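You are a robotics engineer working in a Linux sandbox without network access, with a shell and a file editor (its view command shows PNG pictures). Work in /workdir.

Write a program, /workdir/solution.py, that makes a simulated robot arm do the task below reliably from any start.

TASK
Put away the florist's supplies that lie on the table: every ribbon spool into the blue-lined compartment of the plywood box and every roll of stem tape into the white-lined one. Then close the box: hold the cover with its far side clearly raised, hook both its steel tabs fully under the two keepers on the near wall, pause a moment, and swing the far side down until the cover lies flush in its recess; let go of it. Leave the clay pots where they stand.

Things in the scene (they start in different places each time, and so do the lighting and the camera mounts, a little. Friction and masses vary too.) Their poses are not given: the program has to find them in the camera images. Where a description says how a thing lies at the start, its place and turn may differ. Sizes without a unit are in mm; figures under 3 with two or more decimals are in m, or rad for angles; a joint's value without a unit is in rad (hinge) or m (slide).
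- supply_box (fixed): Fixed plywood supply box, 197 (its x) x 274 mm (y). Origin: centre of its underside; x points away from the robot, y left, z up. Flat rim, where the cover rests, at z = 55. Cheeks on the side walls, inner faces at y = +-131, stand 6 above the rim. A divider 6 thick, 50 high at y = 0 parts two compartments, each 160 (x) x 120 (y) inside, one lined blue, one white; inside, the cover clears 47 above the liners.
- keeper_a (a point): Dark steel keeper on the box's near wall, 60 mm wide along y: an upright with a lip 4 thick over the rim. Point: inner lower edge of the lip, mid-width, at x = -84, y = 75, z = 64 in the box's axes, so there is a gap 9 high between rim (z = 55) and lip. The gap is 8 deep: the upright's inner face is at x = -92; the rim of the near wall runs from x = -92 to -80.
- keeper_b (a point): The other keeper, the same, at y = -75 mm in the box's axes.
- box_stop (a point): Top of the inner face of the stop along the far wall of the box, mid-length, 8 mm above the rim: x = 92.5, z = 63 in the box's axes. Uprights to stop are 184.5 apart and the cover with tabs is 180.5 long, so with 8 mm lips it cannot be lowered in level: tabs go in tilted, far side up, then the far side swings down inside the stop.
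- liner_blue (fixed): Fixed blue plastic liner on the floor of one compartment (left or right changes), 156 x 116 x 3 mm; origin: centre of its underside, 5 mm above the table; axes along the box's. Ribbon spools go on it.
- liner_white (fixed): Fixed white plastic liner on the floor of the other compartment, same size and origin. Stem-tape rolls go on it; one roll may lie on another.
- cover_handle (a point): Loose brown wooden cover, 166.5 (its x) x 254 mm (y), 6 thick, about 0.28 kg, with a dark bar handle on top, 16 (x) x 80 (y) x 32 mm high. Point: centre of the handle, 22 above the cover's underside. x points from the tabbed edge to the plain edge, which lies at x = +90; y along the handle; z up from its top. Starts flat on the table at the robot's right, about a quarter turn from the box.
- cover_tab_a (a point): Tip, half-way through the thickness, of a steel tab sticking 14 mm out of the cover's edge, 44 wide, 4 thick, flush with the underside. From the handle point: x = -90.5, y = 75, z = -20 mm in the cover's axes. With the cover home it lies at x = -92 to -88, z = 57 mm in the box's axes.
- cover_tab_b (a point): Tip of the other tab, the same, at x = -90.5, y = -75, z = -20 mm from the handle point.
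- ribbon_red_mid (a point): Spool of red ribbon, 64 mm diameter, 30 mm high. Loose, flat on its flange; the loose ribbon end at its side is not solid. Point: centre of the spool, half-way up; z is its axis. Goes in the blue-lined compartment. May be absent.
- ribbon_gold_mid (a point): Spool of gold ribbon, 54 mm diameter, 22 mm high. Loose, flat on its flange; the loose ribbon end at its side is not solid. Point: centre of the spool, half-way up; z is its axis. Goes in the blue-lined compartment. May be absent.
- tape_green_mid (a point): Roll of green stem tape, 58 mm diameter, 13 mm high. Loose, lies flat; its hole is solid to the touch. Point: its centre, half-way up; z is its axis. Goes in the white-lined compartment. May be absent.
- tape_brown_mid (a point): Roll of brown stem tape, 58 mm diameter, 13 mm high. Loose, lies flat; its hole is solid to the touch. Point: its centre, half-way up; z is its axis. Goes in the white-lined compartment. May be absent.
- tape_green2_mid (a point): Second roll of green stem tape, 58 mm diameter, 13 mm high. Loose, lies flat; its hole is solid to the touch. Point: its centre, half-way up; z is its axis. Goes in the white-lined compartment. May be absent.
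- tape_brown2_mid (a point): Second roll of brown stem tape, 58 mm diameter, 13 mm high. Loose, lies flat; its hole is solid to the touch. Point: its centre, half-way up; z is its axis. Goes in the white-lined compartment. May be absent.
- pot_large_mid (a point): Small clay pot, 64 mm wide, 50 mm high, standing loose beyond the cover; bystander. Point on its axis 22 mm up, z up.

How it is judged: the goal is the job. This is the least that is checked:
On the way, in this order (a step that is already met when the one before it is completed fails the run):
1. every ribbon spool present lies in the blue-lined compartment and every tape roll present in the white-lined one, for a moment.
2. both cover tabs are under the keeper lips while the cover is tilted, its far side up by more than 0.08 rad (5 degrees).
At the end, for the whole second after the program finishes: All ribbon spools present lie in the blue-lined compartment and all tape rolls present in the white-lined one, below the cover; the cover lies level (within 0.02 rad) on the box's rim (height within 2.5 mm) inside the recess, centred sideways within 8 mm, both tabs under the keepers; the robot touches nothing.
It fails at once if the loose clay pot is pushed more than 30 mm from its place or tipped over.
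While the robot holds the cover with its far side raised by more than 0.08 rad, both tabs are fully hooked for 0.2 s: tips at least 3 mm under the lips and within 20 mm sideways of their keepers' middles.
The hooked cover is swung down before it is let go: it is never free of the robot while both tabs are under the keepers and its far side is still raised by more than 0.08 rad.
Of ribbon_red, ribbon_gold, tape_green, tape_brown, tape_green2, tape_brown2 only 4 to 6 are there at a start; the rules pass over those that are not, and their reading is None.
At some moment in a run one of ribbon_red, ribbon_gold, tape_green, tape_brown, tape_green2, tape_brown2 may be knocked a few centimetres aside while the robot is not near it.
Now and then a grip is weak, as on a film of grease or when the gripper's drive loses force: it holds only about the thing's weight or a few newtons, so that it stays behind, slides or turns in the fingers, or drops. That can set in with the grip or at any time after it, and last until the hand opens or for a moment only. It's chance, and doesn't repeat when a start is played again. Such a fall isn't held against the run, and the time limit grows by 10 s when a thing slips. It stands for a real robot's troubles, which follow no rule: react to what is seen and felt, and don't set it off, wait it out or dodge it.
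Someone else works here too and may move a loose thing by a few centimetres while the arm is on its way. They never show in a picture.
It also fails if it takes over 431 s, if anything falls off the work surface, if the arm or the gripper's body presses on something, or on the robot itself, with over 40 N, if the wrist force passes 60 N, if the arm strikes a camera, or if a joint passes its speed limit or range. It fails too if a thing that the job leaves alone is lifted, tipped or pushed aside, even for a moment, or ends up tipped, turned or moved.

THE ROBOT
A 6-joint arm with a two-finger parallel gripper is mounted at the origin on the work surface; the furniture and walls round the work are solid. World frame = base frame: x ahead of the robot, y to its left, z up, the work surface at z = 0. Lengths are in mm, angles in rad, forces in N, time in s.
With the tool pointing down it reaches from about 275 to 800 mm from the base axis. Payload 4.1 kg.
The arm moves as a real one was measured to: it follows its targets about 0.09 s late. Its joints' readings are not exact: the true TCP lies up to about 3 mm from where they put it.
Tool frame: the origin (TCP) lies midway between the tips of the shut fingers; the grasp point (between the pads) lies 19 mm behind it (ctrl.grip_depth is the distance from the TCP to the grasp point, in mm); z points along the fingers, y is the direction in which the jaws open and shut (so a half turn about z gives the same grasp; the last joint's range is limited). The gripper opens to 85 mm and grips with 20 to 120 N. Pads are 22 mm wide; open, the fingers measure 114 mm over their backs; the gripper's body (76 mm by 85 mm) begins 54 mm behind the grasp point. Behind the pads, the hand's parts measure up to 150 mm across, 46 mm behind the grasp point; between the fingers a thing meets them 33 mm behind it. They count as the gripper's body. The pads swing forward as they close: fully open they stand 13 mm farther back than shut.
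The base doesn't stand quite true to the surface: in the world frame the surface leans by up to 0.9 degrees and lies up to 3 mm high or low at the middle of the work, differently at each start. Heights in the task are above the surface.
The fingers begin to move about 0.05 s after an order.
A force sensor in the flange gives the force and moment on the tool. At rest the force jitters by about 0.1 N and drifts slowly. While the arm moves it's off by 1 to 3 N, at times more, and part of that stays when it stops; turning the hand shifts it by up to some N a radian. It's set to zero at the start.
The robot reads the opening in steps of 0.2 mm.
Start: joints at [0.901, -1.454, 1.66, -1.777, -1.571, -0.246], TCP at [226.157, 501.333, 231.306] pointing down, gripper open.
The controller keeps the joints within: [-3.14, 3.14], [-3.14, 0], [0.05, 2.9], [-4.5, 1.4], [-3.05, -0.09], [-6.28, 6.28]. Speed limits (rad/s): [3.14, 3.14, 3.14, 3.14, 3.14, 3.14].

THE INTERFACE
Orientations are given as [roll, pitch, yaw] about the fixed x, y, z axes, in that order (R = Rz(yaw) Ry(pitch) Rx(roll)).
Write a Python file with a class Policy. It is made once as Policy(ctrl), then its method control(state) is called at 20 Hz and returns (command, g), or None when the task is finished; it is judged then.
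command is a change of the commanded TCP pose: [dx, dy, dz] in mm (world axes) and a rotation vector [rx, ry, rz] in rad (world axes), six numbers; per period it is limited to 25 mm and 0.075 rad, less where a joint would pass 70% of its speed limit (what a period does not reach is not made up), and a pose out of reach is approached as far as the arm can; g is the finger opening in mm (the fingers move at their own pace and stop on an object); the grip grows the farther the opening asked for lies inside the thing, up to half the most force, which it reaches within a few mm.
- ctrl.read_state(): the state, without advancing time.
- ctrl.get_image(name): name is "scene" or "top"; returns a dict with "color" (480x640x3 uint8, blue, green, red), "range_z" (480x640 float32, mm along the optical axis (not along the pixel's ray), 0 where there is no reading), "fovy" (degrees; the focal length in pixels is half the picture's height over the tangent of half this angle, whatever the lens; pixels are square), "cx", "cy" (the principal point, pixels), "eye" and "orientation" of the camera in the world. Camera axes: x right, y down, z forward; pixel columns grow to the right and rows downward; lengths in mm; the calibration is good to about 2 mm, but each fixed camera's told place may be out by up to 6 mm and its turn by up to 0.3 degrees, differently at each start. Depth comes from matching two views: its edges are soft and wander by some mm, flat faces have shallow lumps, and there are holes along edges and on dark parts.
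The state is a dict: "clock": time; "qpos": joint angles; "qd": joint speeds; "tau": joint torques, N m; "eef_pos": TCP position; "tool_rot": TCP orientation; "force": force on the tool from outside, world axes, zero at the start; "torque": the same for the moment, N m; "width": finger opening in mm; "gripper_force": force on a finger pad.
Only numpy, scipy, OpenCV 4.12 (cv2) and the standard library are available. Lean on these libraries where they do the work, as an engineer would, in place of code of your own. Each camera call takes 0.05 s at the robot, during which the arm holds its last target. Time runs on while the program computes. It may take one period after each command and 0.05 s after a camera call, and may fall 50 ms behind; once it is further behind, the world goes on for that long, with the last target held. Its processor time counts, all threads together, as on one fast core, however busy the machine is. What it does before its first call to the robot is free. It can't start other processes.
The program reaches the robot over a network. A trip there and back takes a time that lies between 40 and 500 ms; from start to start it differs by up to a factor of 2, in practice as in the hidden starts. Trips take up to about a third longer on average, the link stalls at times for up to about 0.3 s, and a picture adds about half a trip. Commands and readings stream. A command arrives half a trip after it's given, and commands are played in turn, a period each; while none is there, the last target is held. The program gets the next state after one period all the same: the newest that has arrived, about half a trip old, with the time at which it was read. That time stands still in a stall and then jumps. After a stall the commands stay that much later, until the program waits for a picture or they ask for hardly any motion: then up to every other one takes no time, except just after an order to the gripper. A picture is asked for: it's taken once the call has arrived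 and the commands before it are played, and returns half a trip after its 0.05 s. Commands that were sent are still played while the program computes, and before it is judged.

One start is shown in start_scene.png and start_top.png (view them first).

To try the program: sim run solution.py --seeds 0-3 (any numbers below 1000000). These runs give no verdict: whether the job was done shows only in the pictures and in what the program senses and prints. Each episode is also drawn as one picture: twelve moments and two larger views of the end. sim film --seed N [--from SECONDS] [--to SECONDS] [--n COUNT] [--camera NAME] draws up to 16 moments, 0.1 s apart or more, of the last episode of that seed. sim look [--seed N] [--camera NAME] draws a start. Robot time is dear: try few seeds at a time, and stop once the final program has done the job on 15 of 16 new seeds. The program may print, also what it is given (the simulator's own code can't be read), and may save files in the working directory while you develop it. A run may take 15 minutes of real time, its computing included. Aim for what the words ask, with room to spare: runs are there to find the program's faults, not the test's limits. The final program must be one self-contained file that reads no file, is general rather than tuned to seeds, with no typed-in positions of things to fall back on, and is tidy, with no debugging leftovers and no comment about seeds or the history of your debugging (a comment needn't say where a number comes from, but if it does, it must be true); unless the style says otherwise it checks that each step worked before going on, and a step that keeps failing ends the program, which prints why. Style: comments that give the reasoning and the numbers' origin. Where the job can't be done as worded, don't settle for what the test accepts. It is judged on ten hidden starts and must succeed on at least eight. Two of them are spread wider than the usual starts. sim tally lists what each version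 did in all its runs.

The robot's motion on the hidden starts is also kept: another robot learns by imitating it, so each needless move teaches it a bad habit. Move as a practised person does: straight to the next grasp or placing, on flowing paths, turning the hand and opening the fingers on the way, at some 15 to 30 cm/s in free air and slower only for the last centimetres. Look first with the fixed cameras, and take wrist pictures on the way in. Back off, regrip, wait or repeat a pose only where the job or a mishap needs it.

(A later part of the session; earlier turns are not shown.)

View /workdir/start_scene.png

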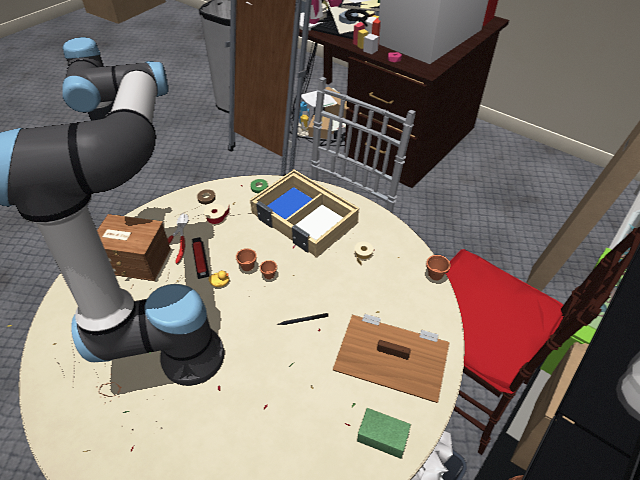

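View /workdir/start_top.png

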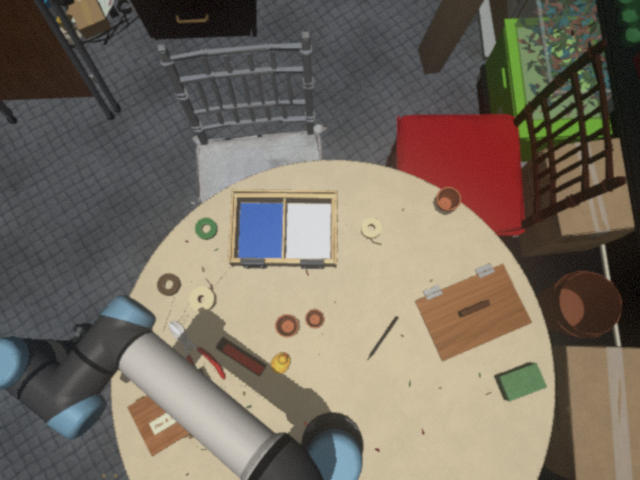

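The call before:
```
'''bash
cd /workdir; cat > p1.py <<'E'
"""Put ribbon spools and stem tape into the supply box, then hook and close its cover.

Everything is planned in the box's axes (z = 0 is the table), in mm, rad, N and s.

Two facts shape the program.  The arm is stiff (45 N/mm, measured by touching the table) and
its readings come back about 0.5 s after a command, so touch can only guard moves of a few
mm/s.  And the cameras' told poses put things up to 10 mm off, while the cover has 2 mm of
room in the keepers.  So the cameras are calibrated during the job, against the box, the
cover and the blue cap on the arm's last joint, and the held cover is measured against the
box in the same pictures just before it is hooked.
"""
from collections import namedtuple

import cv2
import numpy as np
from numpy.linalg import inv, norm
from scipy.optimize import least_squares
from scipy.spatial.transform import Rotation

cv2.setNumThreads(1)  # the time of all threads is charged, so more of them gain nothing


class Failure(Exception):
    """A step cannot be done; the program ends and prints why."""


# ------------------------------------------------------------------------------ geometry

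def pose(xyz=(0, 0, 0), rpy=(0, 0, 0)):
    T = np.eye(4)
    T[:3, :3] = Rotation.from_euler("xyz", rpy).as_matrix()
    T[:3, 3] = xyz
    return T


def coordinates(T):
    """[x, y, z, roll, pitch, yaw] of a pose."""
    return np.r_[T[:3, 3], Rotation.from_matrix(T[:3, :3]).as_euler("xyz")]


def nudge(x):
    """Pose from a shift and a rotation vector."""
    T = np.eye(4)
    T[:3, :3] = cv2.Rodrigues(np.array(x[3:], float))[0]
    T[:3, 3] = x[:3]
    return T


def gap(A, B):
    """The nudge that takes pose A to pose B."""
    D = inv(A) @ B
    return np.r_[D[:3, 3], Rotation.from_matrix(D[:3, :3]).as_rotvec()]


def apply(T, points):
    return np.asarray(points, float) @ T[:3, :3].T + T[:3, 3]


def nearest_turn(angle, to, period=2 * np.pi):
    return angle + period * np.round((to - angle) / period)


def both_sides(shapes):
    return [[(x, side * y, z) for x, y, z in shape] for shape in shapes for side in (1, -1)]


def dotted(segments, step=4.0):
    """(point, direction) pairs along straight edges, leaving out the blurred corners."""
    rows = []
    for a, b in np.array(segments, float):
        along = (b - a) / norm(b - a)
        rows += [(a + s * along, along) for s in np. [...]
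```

```text
0.12 0.04 0101111111111111 [-1.03  1.52  0.9  -0.35] [ 0.62 -0.57  0.05  1.6 ]
0.11 0.05 0111111111111111 [-0.86  1.76 -1.02  0.99] [-0.67 -0.39 -0.12  0.88]
0.12 0.03 0111111111111111 [-2.54  0.57 -0.75 -1.93] [ 0.44 -1.27 -0.73  1.47]
0.10 0.03 0101111111111111 [-2.48  1.04 -0.53 -0.97] [-0.33 -1.   -0.5   1.16]
0.11 0.03 0111111111111111 [-2.43  0.27 -0.67 -1.83] [-0.76  0.19 -0.06  0.47]
0.11 0.03 0101011111011101 [-0.86  2.76 -0.51  0.37] [-0.7  -0.16 -0.04  0.47]

t 0.12192153930664062
   tape [-206.1 -468.2] 0.15 e0.16 l0.48 [ 80. 127. 191.] hole 1.00 rg 1.51
   tape [-139.9 -471.8] 0.13 e0.10 l0.51 [ 81. 130. 195.] hole 1.00 rg 1.50
   tape [-204.7 -426.2] 0.13 e0.10 l0.51 [ 80. 128. 194.] hole 1.03 rg 1.51
   tape [-164.4 -411.9] 0.14 e0.13 l0.49 [ 69. 110. 168.] hole 1.17 rg 1.52
   tape [-144.1 -344. ] 0.13 e0.14 l0.44 [ 75. 119. 181.] hole 0.59 rg 1.52
   tape [ 127.8 -324.1] 0.17 e0.51 l0.26 [ 56.  82. 141.] hole 1.41 rg 1.72
   gold [ 128.2 -322. ] 0.31 e0.53 l0.47 [ 54.  81. 144.] hole 1.45 rg 1.78
   red  [ 128.3 -321.9] 0.35 e0.68 l0.42 [ 54.  81. 142.] hole 1.44 rg 1.76
   tape [-102.2 -273.7] 0.17 e0.13 l0.61 [ 83. 129. 192.] hole 0.95 rg 1.49
   tape [ 161.9 -210. ] 0.72 e0.89 l0.69 [ 79. 137.  84.] hole 1.68 rg 0.61
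   tape [-44.1 -98. ] 0.23 e0.18 l0.70 [184. 105.  65.] hole 0.99 rg 0.62
   tape [ -3.9 -97.8] 0.19 e0.10 l0.76 [182. 103.  64.] hole 0.98 rg 0.62
   tape [ 52.2 -99.9] 0.21 e0.19 l0.61 [177. 106.  73.] hole 0.95 rg 0.68
   tape [-44.  -35.9] 0.23 e0.18 l0.68 [159.  88.  51.] hole 1.17 rg 0.57
   tape [-12.1 -36.4] 0.20 e0.13 l0.70 [158.  87.  50.] hole 1.18 rg 0.57
   tape [ 60.1 -35.9] 0.22 e0.21 l0.61 [137.  87.  63.] hole 1.18 rg 0.73
   gold [-206.2    8. ] 0.37 e0.59 l0.49 [ 53.  77. 129.] hole 1.47 rg 1.66
   tape [-206.     2.2] 0.38 e0.65 l0.48 [ 67.  89. 126.] hole 1.34 rg 1.41
   tape [-46.   32.2] 0.21 e0.16 l0.66 [232. 244. 247.] hole 1.00 rg 1.01
   tape [50. 26.] 0.25 e0.21 l0.70 [225. 240. 245.] hole 1.01 rg 1.02
   gold [-228.    74.4] 0.41 e0.69 l0.49 [36. 53. 93.] hole 1.75 rg 1.75
   tape [-226.1   68.1] 0.20 e0.36 l0.39 [ 55.  75. 110.] hole 1.11 rg 1.46
   tape [20. 70.] 0.15 e0.10 l0.60 [232. 244. 247.] hole 1.00 rg 1.01
   tape [52.2 72. ] 0.22 e0.19 l0.65 [228. 242. 245.] hole 1.01 rg 1.02
   tape [-318.3   87.9] 0.25 e0.41 l0.44 [ 52. 100. 130.] hole 0.99 rg 1.30
   gold [-317.8   84.3] 0.29 e0.46 l0.47 [ 45.  98. 131.] hole 1.02 rg 1.33
   red  [-226.3   77.6] 0.37 e0.58 l0.50 [ 48.  68. 109.] hole 1.42 rg 1.61
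   tape [-48.1  88.1] 0.26 e0.18 l0.78 [194. 207. 211.] hole 1.16 rg 1.02
   gold [-66.3 220.2] 0.61 e0.63 l0.79 [179. 227. 244.] hole 0.56 rg 1.07
   tape [-64.  226.1] 0.20 e0.43 l0.35 [179. 226. 243.] hole 0.70 rg 1.07
   tape [-347.7  266.1] 0.14 e0.28 l0.32 [ 65.  79. 107.] hole 1.29 rg 1.36
   tape [-286.4  280.1] 0.13 e0.24 l0.32 [ 87. 108. 129.] hole 1.09 rg 1.20
   gold [-176.   297.8] 0.13 e0.63 l0.16 [ 63.  87. 114.] hole 1.84 rg 1.30
   tape [-175.9  298. ] 0.69 e0.82 l0.71 [ 59.  83. 109.] hole 1.85 rg 1.32
   gold [  9.7 313.9] 0.19 e0.74 l0.22 [ 63.  87. 114.] hole 1.94 rg 1.30
   tape [ 11.9 314.3] 0.74 e0.83 l0.75 [ 61.  85. 111.] hole 1.83 rg 1.31
   tape [-302.2  336.3] 0.14 e0.23 l0.36 [142. 164. 175.] hole 1.33 rg 1.07
   tape [-266.3  362. ] 0.20 e0.28 l0.46 [193. 218. 228.] hole 1.12 rg 1.05
   tape [-87.8 346.1] 0.14 e0.26 l0.33 [125. 159. 179.] hole 1.38 rg 1.13
   gold [-79.4 358.3] 0.21 e0.50 l0.32 [179. 227. 243.] hole 0.53 rg 1.07
   red  [-78.  357.7] 0.57 e0.62 l0.74 [181. 228. 244.] hole 0.45 rg 1.07
   gold [-189.8  424.1] 0.20 e0.66 l0.25 [ 82. 142.  90.] hole 1.58 rg 0.63
   tape [-187.8  427.9] 0.65 e0.78 l0.70 [ 81. 141.  86.] hole 1.45 rg 0.61
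t 0.11511850357055664
   tape [-100.2 -470.2] 0.20 e0.15 l0.66 [110. 157. 218.] hole 0.97 rg 1.39
   tape [-166. -354.] 0.17 e0.12 l0.62 [ 79. 118. 173.] hole 1.29 rg 1.46
   tape [-136.1 -337.6] 0.13 e0.12 l0.48 [ 83. 125. 182.] hole 0.50 rg 1.46
   red  [ 138.2 -312.1] 0.26 e0.50 l0.40 [ 60.  85. 144.] hole 0.85 rg 1.69
   gold [ 149.9 -307.4] 0.18 e0.53 l0.26 [ 55.  78. 132.] hole 0.92 rg 1.70
   tape [-211.6 -275.9] 0.27 e0.21 l0.77 [ 98. 148. 216.] hole 1.00 rg 1.46
   gold [ 156.  -214.2] 0.13 e0.67 l0.16 [ 97. 161.  96.] hole 1.18 rg 0.60
   tape [ 162.2 -209.9] 0.75 e0.77 l0.81 [ 96. 160.  93.] hole 1.28 rg 0.58
   tape [-20.  -70.1] 0.17 e0.15 l0.58 [220. 114.  64.] hole 1.00 rg 0.56
   tape [ 46. -70.] 0.19 e0.17 l0.60 [218. 111.  61.] hole 1.00 rg 0.55
   tape [-18.1 -37.8] 0.20 e0.17 l0.62 [182.  94.  53.] hole 1.21 rg 0.56
   tape [ 20.1 -39.7] 0.14 e0.11 l0.56 [183.  94.  52.] hole 1.19 rg 0.56
   red  [-206.     6.7] 0.20 e0.35 l0.39 [ 73.  94. 136.] hole 0.81 rg 1.45
   gold [-203.5   12.1] 0.33 e0.37 l0.64 [ 57.  78. 128.] hole 0.93 rg 1.64
   tape [-196.    37.3] 0.20 e0.29 l0.46 [106. 129. 162.] hole 0.58 rg 1.25
   tape [-25.9  53.9] 0.19 e0.15 l0.65 [250. 252. 253.] hole 1.00 rg 1.00
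   tape [60.3 66.1] 0.16 e0.14 l0.57 [208. 217. 224.] hole 1.16 rg 1.03
   gold [-320.3   81.9] 0.32 e0.40 l0.57 [ 53. 122. 159.] hole 0.98 rg 1.30
   tape [-319.5   87.8] 0.20 e0.35 l0.41 [ 53. 121. 157.] hole 1.02 rg 1.30
   red  [-223.7   86.1] 0.32 e0.45 l0.53 [ 49.  69. 118.] hole 1.04 rg 1.70
   gold [-214.1   98.2] 0.16 e0.37 l0.31 [ 53.  74. 126.] hole 0.98 rg 1.69
   tape [-216.1  109.9] 0.13 e0.29 l0.29 [ 72.  96. 142.] hole 0.77 rg 1.48
   tape [  8.7 105.7] 0.13 e0.06 l0.62 [156. 168. 176.] hole 0.88 rg 1.05
   tape [ 62.  105.4] 0.16 e0.15 l0.53 [135. 153. 165.] hole 0.97 rg 1.08
   tape [-330.6  151.8] 0.15 e0.22 l0.40 [65. 73. 93.] hole 0.81 rg 1.28
   gold [196.  158.7] 0.13 e0.28 l0.30 [107. 106. 107.] hole 0.97 rg 1.02
   tape [204.7 170. ] 0.12 e0.26 l0.30 [113. 112. 114.] hole 0.89 rg 1.01
   red  [238.4 188.4] 0.13 e0.28 l0.30 [106. 106. 107.] hole 1.13 rg 1.02
   tape [-344.4  212.3] 0.14 e0.23 l0.38 [ 82.  95. 122.] hole 1.19 rg 1.28
   gold [-67.7 218.5] 0.36 e0.54 l0.52 [215. 245. 251.] hole 0.44 rg 1.03
   gold [175.6 198.1] 0.12 e0.32 l0.26 [97. 96. 98.] hole 1.09 rg 1.02
   tape [-363.9  247.9] 0.16 e0.19 l0.48 [ 66.  78. 111.] hole 1.40 rg 1.43
   gold [-292.3  231.4] 0.14 e0.25 l0.34 [66. 74. 97.] hole 0.76 rg 1.31
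   tape [-61.7 227.9] 0.34 e0.49 l0.53 [215. 245. 251.] hole 0.56 rg 1.03
   tape [-328.3  288.3] 0.17 e0.26 l0.43 [ 69.  80. 120.] hole 1.32 rg 1.50
   tape [-175.6  299.7] 0.62 e0.61 l0.81 [ 72.  96. 124.] hole 1.34 rg 1.29
   tape [-310.2  327.9] 0.17 e0.20 l0.50 [157. 174. 188.] hole 1.34 rg 1.08
   tape [-58.5 331.4] 0.13 e0.16 l0.42 [136. 155. 182.] hole 0.37 rg 1.17
   tape [ 12.  317.7] 0.68 e0.71 l0.79 [ 70.  93. 121.] hole 1.37 rg 1.30
   gold [-86.2 346.6] 0.18 e0.24 l0.47 [116. 129. 174.] hole 1.70 rg 1.35
   red  [-78.2 356.1] 0.52 e0.58 l0.71 [216. 246. 252.] hole 0.30 rg 1.03
   gold [-72.2 367.9] 0.18 e0.39 l0.34 [213. 244. 251.] hole 0.35 rg 1.03
   gold [-192.4  418.2] 0.12 e0.68 l0.15 [100. 164.  99.] hole 0.98 rg 0.61
   tape [-189.9  428. ] 0.71 e0.74 l0.80 [ 98. 163.  95.] hole 1.06 rg 0.58

t 0.11112260818481445
   tape [-242. -362.] 0.13 e0.14 l0.46 [ 69. 109. 176.] hole 1.01 rg 1.62
   tape [-164. -326.] 0.13 e0.14 l0.46 [ 67. 107. 173.] hole 1.02 rg 1.62
   tape [-203.8 -309.9] 0.13 e0.12 l0.47 [ 59.  94. 153.] hole 0.57 rg 1.62
   tape [-152.1 -296. ] 0.15 e0.17 l0.47 [ 68. 108. 175.] hole 1.01 rg 1.62
   tape [  16.  -290.4] 0.20 e0.42 l0.35 [ 49.  72. 123.] hole 1.52 rg 1.70
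   gold [  16.1 -295.4] 0.27 e0.43 l0.46 [ 49.  74. 134.] hole 1.34 rg 1.80
   red  [  16.2 -292.2] 0.35 e0.60 l0.46 [ 48.  72. 129.] hole 1.40 rg 1.78
   tape [-177.8 -255.7] 0.13 e0.13 l0.46 [ 58.  93. 150.] hole 0.51 rg 1.61
   tape [-136.3 -268. ] 0.17 e0.13 l0.59 [ 69. 109. 177.] hole 1.01 rg 1.62
   tape [-136.  -236.1] 0.14 e0.13 l0.50 [ 68. 108. 174.] hole 1.04 rg 1.62
   tape [ -94.2 -250.2] 0.12 e0.13 l0.44 [120. 156. 193.] hole 1.09 rg 1.24
   tape [-220. -198.] 0.13 e0.10 l0.53 [ 68. 109. 176.] hole 1.01 rg 1.62
   tape [  74.1 -210.2] 0.76 e0.89 l0.74 [ 70. 125.  77.] hole 1.71 rg 0.62
   tape [-46.1 -98.1] 0.21 e0.21 l0.58 [159.  98.  60.] hole 1.10 rg 0.61
   tape [-10.  -98.2] 0.16 e0.11 l0.63 [158.  97.  58.] hole 1.10 rg 0.59
   tape [  61.9 -101.9] 0.23 e0.25 l0.56 [118.  90.  73.] hole 1.18 rg 0.81
   tape [-43.9 -32. ] 0.22 e0.19 l0.65 [179. 107.  61.] hole 0.99 rg 0.57
   tape [ 44.  -32.1] 0.14 e0.18 l0.43 [177. 105.  59.] hole 1.00 rg 0.56
   tape [-44.  28.] 0.16 e0.18 l0.49 [179. 208. 215.] hole 1.10 rg 1.03
   tape [-8. 36.] 0.15 e0.10 l0.62 [196. 227. 232.] hole 1.01 rg 1.03
   tape [61.7 22.2] 0.20 e0.26 l0.49 [131. 161. 173.] hole 1.38 rg 1.08
   gold [-225.6  103.9] 0.61 e0.82 l0.63 [ 53.  78. 132.] hole 1.42 rg 1.68
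   tape [-44.   92.1] 0.20 e0.15 l0.66 [198. 228. 234.] hole 1.00 rg 1.03
   tape [20.  93.8] 0.15 e0.08 l0.62 [196. 227. 233.] hole 1.00 rg 1.03
   tape [46.  91.9] 0.16 e0.15 l0.53 [196. 226. 232.] hole 1.00 rg 1.03
   tape [-226.  106.] 0.40 e0.81 l0.41 [ 63.  89. 137.] hole 1.24 rg 1.54
   tape [-231.8  174.1] 0.32 e0.82 l0.33 [ 49.  73. 127.] hole 1.48 rg 1.74
   red  [-230.  176.] 0.31 e0.67 l0.38 [ 52.  78. 135.] hole 1.39 rg 1.74
   gold [-227.9  173.6] 0.31 e0.77 l0.33 [ 46.  71. 128.] hole 1.51 rg 1.81
   gold [107.9 192.4] 0.25 e0.94 l0.23 [ 55.  78. 103.] hole 2.27 rg 1.32
   tape [110.1 193.9] 0.87 e0.96 l0.79 [ 52.  75. 100.] hole 2.15 rg 1.34
   gold [-312.  204.] 0.32 e0.48 l0.51 [ 81. 168. 218.] hole 0.94 rg 1.30
   tape [-310.   204.1] 0.28 e0.44 l0.47 [ 98. 175. 219.] hole 0.89 rg 1.25
   gold [-46.3 240.1] 0.28 e0.81 l0.29 [ 57.  81. 106.] hole 2.14 rg 1.31
   tape [-46.  241.9] 0.79 e0.95 l0.72 [ 53.  76. 101.] hole 2.15 rg 1.33
   gold [ 46.1 276.1] 0.50 e0.55 l0.72 [154. 208. 232.] hole 0.72 rg 1.11
   tape [ 48.1 279.7] 0.23 e0.45 l0.38 [153. 206. 230.] hole 0.80 rg 1.12
   tape [-77.9 342. ] 0.13 e0.29 l0.29 [123. 165. 190.] hole 1.23 rg 1.15
   gold [-77.8 339.9] 0.16 e0.28 l0.38 [129. 173. 200.] hole 1.17 rg 1.15
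   red  [-64.2 341.9] 0.52 e0.54 l0.75 [155. 208. 232.] hole 0.62 rg 1.11
   tape [-316.1  374.7] 0.15 e0.22 l0.42 [110. 141. 193.] hole 1.23 rg 1.37
   gold [ 45.9 362.5] 0.14 e0.88 l0.13 [ 71. 126.  81.] hole 1.91 rg 0.65
   tape [ 48.  364.2] 0.82 e0.92 l0.77 [ 69. 124.  77.] hole 1.80 rg 0.62
   tape [-268.  410.] 0.24 e0.34 l0.49 [ 98. 123. 193.] hole 1.34 rg 1.58
t 0.10390353202819824
   tape [-286.2 -347.6] 0.14 e0.14 l0.48 [ 89. 134. 208.] hole 1.03 rg 1.56
   tape [-233.8 -371.7] 0.18 e0.17 l0.55 [ 90. 136. 212.] hole 1.00 rg 1.56
   tape [  15.9 -287.8] 0.17 e0.24 l0.43 [ 60.  84. 137.] hole 1.21 rg 1.64
   red  [  28.1 -288. ] 0.25 e0.44 l0.42 [ 65.  93. 159.] hole 1.00 rg 1.71
   gold [  30.2 -289.8] 0.19 e0.32 l0.40 [ 67.  96. 165.] hole 0.95 rg 1.71
   tape [  52.2 -285.9] 0.18 e0.42 l0.31 [ 58.  83. 143.] hole 1.07 rg 1.72
   tape [  74.2 -210.2] 0.58 e0.78 l0.62 [ 94. 162.  95.] hole 1.47 rg 0.59
   tape [-209.8 -164.1] 0.14 e0.19 l0.41 [ 91. 139. 216.] hole 1.01 rg 1.56
   tape [-16.3 -93.9] 0.15 e0.18 l0.45 [211. 150. 109.] hole 0.88 rg 0.73
   tape [ 60.  -83.4] 0.17 e0.10 l0.68 [182. 126.  93.] hole 1.01 rg 0.74
   tape [-11.9 -36. ] 0.17 e0.14 l0.60 [222. 124.  65.] hole 1.00 rg 0.52
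   tape [ 46.1 -36.1] 0.23 e0.17 l0.74 [223. 123.  64.] hole 1.00 rg 0.52
   tape [-21.7  47.8] 0.15 e0.13 l0.53 [237. 250. 251.] hole 1.00 rg 1.00
   tape [-12.2 104.2] 0.19 e0.15 l0.64 [206. 227. 234.] hole 1.11 rg 1.03
   tape [14.  92.1] 0.18 e0.10 l0.73 [238. 250. 251.] hole 1.00 rg 1.00
   tape [57.7 92.1] 0.22 e0.19 l0.65 [199. 219. 225.] hole 1.15 rg 1.03
   red  [-226.1  108. ] 0.12 e0.34 l0.25 [ 91. 122. 178.] hole 0.90 rg 1.45
   gold [-217.7  107.7] 0.32 e0.43 l0.54 [ 69.  99. 170.] hole 1.02 rg 1.71
   tape [-206.1  114.1] 0.19 e0.40 l0.34 [ 92. 128. 197.] hole 0.80 rg 1.54
   tape [-239.7  175.5] 0.14 e0.34 l0.28 [ 80. 106. 150.] hole 0.85 rg 1.42
   gold [-233.6  171.5] 0.19 e0.29 l0.43 [ 62.  88. 147.] hole 1.40 rg 1.66
   red  [-224.3  178. ] 0.27 e0.43 l0.47 [ 69.  99. 170.] hole 1.02 rg 1.71
   tape [110.1 191.7] 0.42 e0.72 l0.48 [ 68.  93. 123.] hole 1.77 rg 1.32
   gold [-314.1  202. ] 0.28 e0.39 l0.52 [100. 215. 244.] hole 0.79 rg 1.13
   tape [-312.   206.1] 0.23 e0.39 l0.42 [ 96. 209. 241.] hole 0.90 rg 1.16
   tape [-44.5 240. ] 0.64 e0.73 l0.73 [ 69.  94. 123.] hole 1.76 rg 1.31
   tape [-310.2  272.2] 0.13 e0.21 l0.36 [106. 123. 161.] hole 0.88 rg 1.31
   red  [ 39.5 268.4] 0.15 e0.48 l0.23 [197. 238. 246.] hole 0.53 rg 1.04
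   gold [ 45.7 275.8] 0.63 e0.64 l0.79 [208. 247. 254.] hole 0.46 rg 1.03
   tape [ 51.9 284. ] 0.21 e0.48 l0.34 [207. 246. 253.] hole 0.62 rg 1.03
   tape [-71.8 334.4] 0.15 e0.29 l0.35 [ 99. 111. 171.] hole 1.52 rg 1.53
   red  [-65.9 340.1] 0.47 e0.64 l0.59 [207. 247. 253.] hole 0.31 rg 1.02
   gold [-59.9 344.3] 0.39 e0.53 l0.57 [206. 246. 253.] hole 0.36 rg 1.03
   tape [-236.4  354.1] 0.13 e0.18 l0.40 [156. 184. 224.] hole 0.32 rg 1.22
   tape [ 48.1 364.2] 0.63 e0.75 l0.70 [ 94. 163.  95.] hole 1.34 rg 0.58
   tape [-291.8  388.5] 0.19 e0.23 l0.50 [122. 147. 205.] hole 1.41 rg 1.40
   tape [-226.1  454.7] 0.12 e0.14 l0.43 [203. 230. 238.] hole 1.00 rg 1.04

t 0.11374115943908691
   tape [-260.  -380.1] 0.16 e0.15 l0.53 [ 77. 124. 193.] hole 1.01 rg 1.56
   tape [-184.5 -328.1] 0.14 e0.14 l0.47 [ 70. 113. 178.] hole 0.64 rg 1.57
   tape [-222.1 -312.1] 0.13 e0.09 l0.55 [ 76. 124. 194.] hole 1.00 rg 1.56
   tape [-210.  -287.9] 0.13 e0.09 l0.55 [ 71. 115. 180.] hole 1.09 rg 1.57
   tape [-141.9 -302.1] 0.19 e0.16 l0.61 [ 75. 122. 190.] hole 0.99 rg 1.56
   tape [-177.5 -266. ] 0.13 e0.14 l0.45 [ 69. 111. 175.] hole 0.56 rg 1.57
   tape [  41.7 -256. ] 0.25 e0.50 l0.38 [ 56.  82. 131.] hole 1.59 rg 1.60
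   gold [  42.2 -258.2] 0.28 e0.44 l0.47 [ 56.  86. 148.] hole 1.48 rg 1.73
   red  [  42.3 -258.1] 0.29 e0.62 l0.37 [ 54.  81. 138.] hole 1.54 rg 1.71
   tape [-160.1 -194.2] 0.20 e0.12 l0.73 [ 77. 124. 193.] hole 1.01 rg 1.55
   tape [-42. -92.] 0.23 e0.19 l0.66 [232. 226. 224.] hole 1.01 rg 0.99
   tape [  52.  -101.7] 0.20 e0.22 l0.53 [198. 200. 203.] hole 1.14 rg 1.02
   tape [-44. -30.] 0.17 e0.15 l0.57 [233. 227. 224.] hole 1.01 rg 0.99
   tape [ -4.1 -17.9] 0.13 e0.12 l0.49 [205. 210. 211.] hole 1.10 rg 1.00
   tape [ 62.  -28.1] 0.17 e0.20 l0.48 [189. 190. 192.] hole 1.20 rg 1.01
   tape [-40.1  31.9] 0.22 e0.18 l0.67 [206. 120.  70.] hole 1.02 rg 0.58
   tape [52.  26.2] 0.22 e0.25 l0.56 [182. 112.  72.] hole 1.06 rg 0.65
   gold [-274.2   88.1] 0.52 e0.77 l0.57 [ 60.  88. 140.] hole 1.48 rg 1.58
   tape [-274.1   90.2] 0.38 e0.80 l0.40 [ 75. 105. 151.] hole 1.25 rg 1.43
   tape [-40.1  96. ] 0.22 e0.17 l0.68 [207. 122.  72.] hole 1.00 rg 0.59
   tape [51.9 97.9] 0.20 e0.20 l0.56 [195. 117.  73.] hole 1.01 rg 0.62
   tape [-294.   156.1] 0.30 e0.90 l0.28 [ 51.  77. 130.] hole 1.71 rg 1.69
   red  [-293.9  158.1] 0.36 e0.69 l0.43 [ 60.  89. 145.] hole 1.50 rg 1.63
   gold [-293.9  156.1] 0.37 e0.73 l0.42 [ 51.  78. 136.] hole 1.67 rg 1.74
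   tape [-384.1  168. ] 0.23 e0.41 l0.41 [ 93. 178. 207.] hole 1.00 rg 1.17
   gold [-382.   168.5] 0.29 e0.53 l0.42 [ 83. 176. 207.] hole 1.02 rg 1.17
   gold [-159.9  215.7] 0.12 e0.94 l0.11 [ 87. 151.  96.] hole 1.84 rg 0.63
   tape [-158.1  216.1] 0.88 e0.96 l0.80 [ 85. 150.  92.] hole 1.75 rg 0.61
   gold [ 45.6 243.7] 0.13 e0.85 l0.13 [ 87. 151.  96.] hole 1.76 rg 0.64
   tape [ 48.1 246.1] 0.82 e0.93 l0.76 [ 84. 149.  92.] hole 1.68 rg 0.61
   tape [-394.1  305.9] 0.12 e0.21 l0.33 [ 82. 103. 138.] hole 1.19 rg 1.34
   tape [-192.1  317.9] 0.84 e0.96 l0.75 [ 63.  89. 120.] hole 2.03 rg 1.35
   gold [-192.1  315.7] 0.30 e0.93 l0.28 [ 65.  92. 122.] hole 2.15 rg 1.33
   tape [-392.1  360. ] 0.15 e0.24 l0.38 [ 65.  81. 113.] hole 1.25 rg 1.41
   tape [-48.1 362.2] 0.77 e0.96 l0.70 [ 63.  89. 119.] hole 2.01 rg 1.35
   gold [-151.9  403.7] 0.30 e0.32 l0.63 [184. 227. 224.] hole 0.73 rg 0.99
   tape [-357.9  412. ] 0.13 e0.17 l0.41 [ 96. 112. 127.] hole 1.14 rg 1.14
   tape [-148.   406.4] 0.19 e0.26 l0.45 [183. 227. 224.] hole 0.80 rg 0.99
   tape [-331.8  438. ] 0.15 e0.14 l0.50 [110. 127. 140.] hole 1.04 rg 1.10
t 0.11046433448791504
   tape [-262.  -384.2] 0.17 e0.14 l0.58 [ 85. 133. 201.] hole 1.02 rg 1.51
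   tape [-236.  -388.2] 0.16 e0.18 l0.47 [ 84. 131. 197.] hole 0.99 rg 1.51
   tape [-148.8 -400. ] 0.13 e0.16 l0.43 [102. 143. 203.] hole 0.96 rg 1.42
   tape [  36.1 -251.9] 0.14 e0.24 l0.36 [ 64.  85. 125.] hole 0.79 rg 1.46
   red  [  56.2 -250.2] 0.24 e0.46 l0.39 [ 57.  83. 144.] hole 1.01 rg 1.73
   gold [  66.  -240.2] 0.16 e0.38 l0.31 [ 56.  81. 142.] hole 1.02 rg 1.76
   tape [-162.2 -200.4] 0.18 e0.18 l0.54 [ 86. 133. 202.] hole 1.01 rg 1.51
   tape [-126. -206.] 0.21 e0.17 l0.65 [ 93. 135. 198.] hole 0.97 rg 1.46
   tape [-14.  -75.8] 0.14 e0.12 l0.51 [252. 246. 242.] hole 1.00 rg 0.98
   tape [ 53.9 -76.2] 0.25 e0.15 l0.81 [232. 229. 227.] hole 1.07 rg 0.99
   tape [ 88.  -74.3] 0.12 e0.14 l0.42 [109. 124. 138.] hole 0.67 rg 1.11
   tape [-14.  -33.9] 0.21 e0.17 l0.66 [252. 247. 243.] hole 1.00 rg 0.98
   tape [ 53.9 -33.9] 0.24 e0.17 l0.74 [231. 229. 227.] hole 1.08 rg 0.99
   tape [-30.1  50. ] 0.12 e0.19 l0.36 [219. 131.  83.] hole 0.93 rg 0.63
   tape [59.9 48. ] 0.18 e0.14 l0.65 [175. 108.  74.] hole 1.13 rg 0.69
   red  [-269.9   82.6] 0.18 e0.36 l0.36 [ 91. 117. 158.] hole 0.83 rg 1.35
   tape [-268.3   91.9] 0.20 e0.39 l0.37 [ 65.  88. 130.] hole 1.29 rg 1.48
   gold [-268.    96.2] 0.36 e0.52 l0.53 [ 61.  90. 154.] hole 0.97 rg 1.72
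   tape [-16.2 103.6] 0.18 e0.15 l0.61 [182. 112.  77.] hole 1.08 rg 0.69
   tape [53.8 96. ] 0.20 e0.16 l0.66 [197. 112.  69.] hole 1.07 rg 0.61
   gold [189.6 104.6] 0.13 e0.33 l0.28 [107. 104. 101.] hole 1.01 rg 0.97
   tape [198.1 111.9] 0.12 e0.28 l0.28 [107. 105. 103.] hole 0.97 rg 0.98
   tape [-295.7  154.5] 0.21 e0.34 l0.43 [ 61.  82. 122.] hole 1.09 rg 1.48
   red  [-290.   162.2] 0.35 e0.44 l0.59 [ 59.  86. 147.] hole 1.02 rg 1.71
   tape [-385.3  168.3] 0.19 e0.38 l0.37 [ 74. 168. 196.] hole 1.14 rg 1.17
   gold [-382.   167.7] 0.30 e0.34 l0.61 [ 90. 203. 225.] hole 0.83 rg 1.11
   gold [-286.1  170.1] 0.24 e0.54 l0.35 [ 60.  87. 151.] hole 1.00 rg 1.73
   gold [-162.5  208.2] 0.21 e0.65 l0.26 [ 98. 166. 100.] hole 1.39 rg 0.60
   tape [-157.9  216. ] 0.72 e0.76 l0.79 [ 96. 166.  97.] hole 1.29 rg 0.58
   gold [224.  222.3] 0.12 e0.27 l0.30 [94. 92. 92.] hole 1.08 rg 1.00
   tape [-390.6  236. ] 0.17 e0.27 l0.40 [103. 120. 158.] hole 0.81 rg 1.32
   tape [ 48.1 246.1] 0.74 e0.81 l0.77 [ 97. 167.  97.] hole 1.22 rg 0.58
   red  [110.  244.1] 0.13 e0.32 l0.27 [93. 91. 89.] hole 0.97 rg 0.98
   gold [119.7 251.9] 0.13 e0.32 l0.28 [89. 84. 80.] hole 1.06 rg 0.96
   tape [195.4 251.7] 0.13 e0.27 l0.30 [91. 88. 87.] hole 1.16 rg 0.99
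   tape [125.5 262.2] 0.13 e0.33 l0.27 [85. 82. 80.] hole 1.09 rg 0.98
   gold [167.6 276.4] 0.12 e0.33 l0.25 [109. 104.  99.] hole 1.09 rg 0.96
   tape [-398.4  300.3] 0.17 e0.27 l0.40 [ 93. 111. 143.] hole 1.19 rg 1.29
   tape [-192.   314.2] 0.67 e0.67 l0.81 [ 71.  97. 127.] hole 1.52 rg 1.31
   tape [-335.3  331.7] 0.13 e0.19 l0.38 [128. 151. 190.] hole 0.34 rg 1.26
   tape [-380.2  372.3] 0.20 e0.25 l0.49 [ 60.  72. 113.] hole 1.43 rg 1.56
   tape [-46.1 360.3] 0.62 e0.67 l0.76 [ 72.  98. 128.] hole 1.44 rg 1.31
   gold [-152.1  400.2] 0.48 e0.55 l0.68 [218. 250. 245.] hole 0.32 rg 0.98
   tape [-321.8  434.2] 0.12 e0.17 l0.39 [121. 134. 143.] hole 1.10 rg 1.07
   tape [-146.2  410.2] 0.32 e0.48 l0.50 [216. 249. 244.] hole 0.49 rg 0.98

t 0.1258838176727295
   tape [-194.1 -445.9] 0.12 e0.22 l0.32 [ 81. 125. 189.] hole 1.03 rg 1.51
   tape [-163.7 -407.8] 0.12 e0.08 l0.53 [ 78. 120. 183.] hole 0.97 rg 1.52
   tape [-134.  -431.9] 0.15 e0.14 l0.51 [ 79. 123. 186.] hole 1.01 rg 1.52
   tape [-200.2 -404.1] 0.13 e0.10 l0.50 [ 80. 123. 187.] hole 1.04 rg 1.52
   tape [-208.1 -364.2] 0.12 e0.09 l0.52 [ 78. 121. 184.] hole 1.05 rg 1.52
   tape [-144.  -371.8] 0.13 e0.13 l0.46 [ 71. 110. 168.] hole 0.70 rg 1.52
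   tape [-106.1 -356. ] 0.14 e0.13 l0.52 [ 79. 122. 186.] hole 1.02 rg 1.52
   tape [-158.7 -310.1] 0.15 e0.14 l0.50 [ 73. 112. 171.] hole 0.59 rg 1.52
   tape [-116.1 -308. ] 0.17 e0.13 l0.60 [ 80. 123. 187.] hole 1.02 rg 1.52
   tape [  70.3 -301.9] 0.27 e0.49 l0.41 [ 74.  99. 143.] hole 1.28 rg 1.45
   gold [  74.  -307.9] 0.31 e0.48 l0.50 [ 57.  84. 143.] hole 1.46 rg 1.72
   red  [  74.3 -308.1] 0.30 e0.61 l0.39 [ 54.  79. 134.] hole 1.50 rg 1.70
   tape [ 114.  -214.3] 0.75 e0.89 l0.72 [ 82. 139.  85.] hole 1.73 rg 0.61
   tape [-42.1 -98. ] 0.21 e0.19 l0.62 [213. 130.  84.] hole 1.03 rg 0.64
   tape [  50.1 -100. ] 0.19 e0.23 l0.49 [199. 121.  79.] hole 1.05 rg 0.65
   tape [-43.9 -32. ] 0.15 e0.17 l0.47 [220. 133.  84.] hole 1.00 rg 0.63
   tape [-10.  -21.8] 0.13 e0.12 l0.48 [201. 140. 107.] hole 0.95 rg 0.76
   tape [ 61.9 -33.9] 0.24 e0.20 l0.67 [176. 116.  83.] hole 1.11 rg 0.71
   gold [-255.8   23.9] 0.54 e0.84 l0.55 [ 62.  87. 138.] hole 1.47 rg 1.59
   tape [-254.1   25.9] 0.38 e0.73 l0.43 [ 79. 107. 155.] hole 1.16 rg 1.45
   tape [-46.  22.] 0.15 e0.18 l0.47 [213. 221. 225.] hole 1.07 rg 1.02
   tape [ 2. 32.] 0.14 e0.09 l0.59 [236. 234. 234.] hole 1.00 rg 1.00
   tape [60.2 32.1] 0.20 e0.19 l0.59 [202. 206. 208.] hole 1.14 rg 1.01
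   gold [-363.9  101.7] 0.34 e0.46 l0.56 [ 90. 182. 218.] hole 0.97 rg 1.20
   tape [-362.2  102.1] 0.22 e0.40 l0.41 [113. 192. 222.] hole 0.88 rg 1.16
   tape [-279.8   96. ] 0.34 e0.79 l0.37 [ 56.  82. 136.] hole 1.49 rg 1.66
   red  [-276.1   93.6] 0.32 e0.68 l0.38 [ 62.  88. 143.] hole 1.41 rg 1.62
   gold [-274.1   92. ] 0.38 e0.77 l0.41 [ 54.  79. 135.] hole 1.54 rg 1.72
   tape [-42.2  94. ] 0.16 e0.17 l0.50 [235. 234. 234.] hole 1.00 rg 1.00
   tape [-2.1 96. ] 0.12 e0.09 l0.52 [233. 233. 233.] hole 1.01 rg 1.00
   tape [61.9 92.1] 0.22 e0.20 l0.63 [194. 199. 201.] hole 1.19 rg 1.01
   tape [-386.1  164.2] 0.14 e0.25 l0.35 [110. 131. 176.] hole 0.74 rg 1.34
   gold [-384.   165.8] 0.12 e0.24 l0.31 [ 86. 101. 169.] hole 0.88 rg 1.67
   tape [-334.   249.7] 0.13 e0.19 l0.37 [123. 148. 187.] hole 0.34 rg 1.27
   tape [-210.   246.1] 0.88 e0.96 l0.79 [ 62.  85. 109.] hole 2.18 rg 1.29
   tape [-368.3  306. ] 0.14 e0.23 l0.38 [ 84.  96. 125.] hole 1.16 rg 1.30
   gold [-227.7  336.1] 0.26 e0.94 l0.24 [ 63.  87. 111.] hole 2.28 rg 1.28
   tape [-226.1  337.9] 0.88 e0.97 l0.79 [ 61.  84. 108.] hole 2.16 rg 1.30
   tape [-294.1  372. ] 0.13 e0.29 l0.29 [113. 128. 137.] hole 1.07 rg 1.07
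   gold [-134.1  358.1] 0.19 e0.34 l0.38 [147. 184. 196.] hole 1.22 rg 1.06
   red  [-127.8  371.7] 0.48 e0.51 l0.73 [183. 227. 233.] hole 0.59 rg 1.03
   gold [-230.2  434.2] 0.24 e0.71 l0.29 [ 84. 135.  89.] hole 1.87 rg 0.66
   tape [-230.2  436.4] 0.55 e0.73 l0.62 [ 82. 130.  84.] hole 1.78 rg 0.65
t 0.13086295127868652
   tape [-190.  -448.3] 0.13 e0.17 l0.40 [ 89. 133. 196.] hole 1.04 rg 1.47
   tape [-110.2 -430. ] 0.16 e0.13 l0.59 [ 88. 131. 193.] hole 0.99 rg 1.47
   tape [ -85.9 -424.1] 0.19 e0.19 l0.56 [ 96. 135. 191.] hole 0.97 rg 1.41
   tape [-204.3 -396.2] 0.13 e0.09 l0.53 [ 88. 131. 193.] hole 1.05 rg 1.47
   tape [-136.  -402.3] 0.14 e0.10 l0.56 [ 87. 130. 190.] hole 1.03 rg 1.47
   gold [  72.  -304.7] 0.16 e0.24 l0.41 [ 46.  65. 109.] hole 1.69 rg 1.66
   tape [  73.7 -309.4] 0.13 e0.14 l0.44 [ 52.  70. 108.] hole 1.18 rg 1.56
   red  [  88.  -301.9] 0.29 e0.48 l0.47 [ 52.  75. 126.] hole 0.96 rg 1.68
   gold [ 102.  -291.9] 0.15 e0.40 l0.28 [ 47.  68. 115.] hole 1.04 rg 1.70
   tape [-226.5 -284. ] 0.13 e0.08 l0.57 [ 85. 126. 185.] hole 1.03 rg 1.47
   tape [-208.  -250.1] 0.18 e0.16 l0.56 [ 83. 124. 182.] hole 0.97 rg 1.47
   tape [-173.9 -242.1] 0.18 e0.13 l0.65 [ 86. 128. 189.] hole 1.03 rg 1.47
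   tape [ 114.  -216.3] 0.63 e0.72 l0.72 [ 94. 154.  93.] hole 1.37 rg 0.60
   tape [-19.8 -81.9] 0.21 e0.18 l0.64 [210. 128.  89.] hole 0.91 rg 0.69
   tape [ 18.  -72.1] 0.17 e0.09 l0.71 [213. 116.  76.] hole 1.00 rg 0.65
   tape [ 45.9 -72. ] 0.19 e0.17 l0.62 [212. 118.  83.] hole 1.00 rg 0.70
   tape [-20. -36.] 0.17 e0.16 l0.56 [215. 116.  75.] hole 1.00 rg 0.64
   tape [ 20.  -34.5] 0.17 e0.09 l0.72 [211. 122.  89.] hole 1.00 rg 0.73
   tape [ 44.3 -36. ] 0.22 e0.16 l0.69 [210. 122.  91.] hole 1.00 rg 0.74
   tape [-251.8   28. ] 0.18 e0.35 l0.35 [ 66.  87. 124.] hole 1.23 rg 1.43
   red  [-249.6   20. ] 0.19 e0.31 l0.41 [ 90. 115. 155.] hole 0.70 rg 1.35
   gold [-248.1   33.7] 0.32 e0.48 l0.50 [ 60.  86. 145.] hole 0.88 rg 1.68
   tape [-24.   51.9] 0.19 e0.14 l0.65 [241. 243. 241.] hole 1.00 rg 0.99
   gold [-369.9   99.9] 0.25 e0.36 l0.49 [ 85. 198. 226.] hole 0.90 rg 1.14
   tape [-366.2  104.2] 0.21 e0.40 l0.38 [ 80. 185. 217.] hole 0.96 rg 1.17
   tape [-280.1   89.9] 0.21 e0.33 l0.43 [ 65.  84. 119.] hole 1.01 rg 1.41
   gold [-279.7   88.5] 0.25 e0.33 l0.52 [ 48.  67. 109.] hole 1.69 rg 1.63
   red  [-273.9   97.7] 0.24 e0.39 l0.45 [ 57.  80. 134.] hole 0.96 rg 1.67
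   tape [-19.9 103.9] 0.16 e0.11 l0.62 [200. 208. 210.] hole 1.18 rg 1.01
   gold [213.6 151.5] 0.13 e0.33 l0.27 [89. 87. 85.] hole 1.19 rg 0.98
   gold [230.  218.1] 0.13 e0.28 l0.29 [89. 88. 86.] hole 1.21 rg 0.98
   tape [239.7 222.3] 0.13 e0.31 l0.28 [88. 87. 86.] hole 1.18 rg 0.99
   tape [-209.8  245.9] 0.65 e0.68 l0.79 [ 93. 116. 136.] hole 1.36 rg 1.18
   tape [-367.8  309.7] 0.20 e0.21 l0.54 [ 69.  80. 124.] hole 1.46 rg 1.55
   tape [-226.   336.4] 0.56 e0.61 l0.74 [101. 123. 141.] hole 1.32 rg 1.15
   tape [-350.8  346.1] 0.13 e0.14 l0.47 [111. 124. 136.] hole 1.08 rg 1.09
   tape [-134.   365.8] 0.16 e0.26 l0.39 [106. 122. 150.] hole 1.58 rg 1.22
   red  [-129.7  368.3] 0.35 e0.59 l0.47 [204. 239. 245.] hole 0.31 rg 1.03
   gold [-124.   376.1] 0.48 e0.56 l0.67 [206. 240. 246.] hole 0.28 rg 1.03
   tape [-238.1  430. ] 0.53 e0.60 l0.71 [ 92. 127. 105.] hole 1.39 rg 0.83
   gold [-237.5  430.2] 0.40 e0.63 l0.52 [101. 153. 107.] hole 1.23 rg 0.70
```

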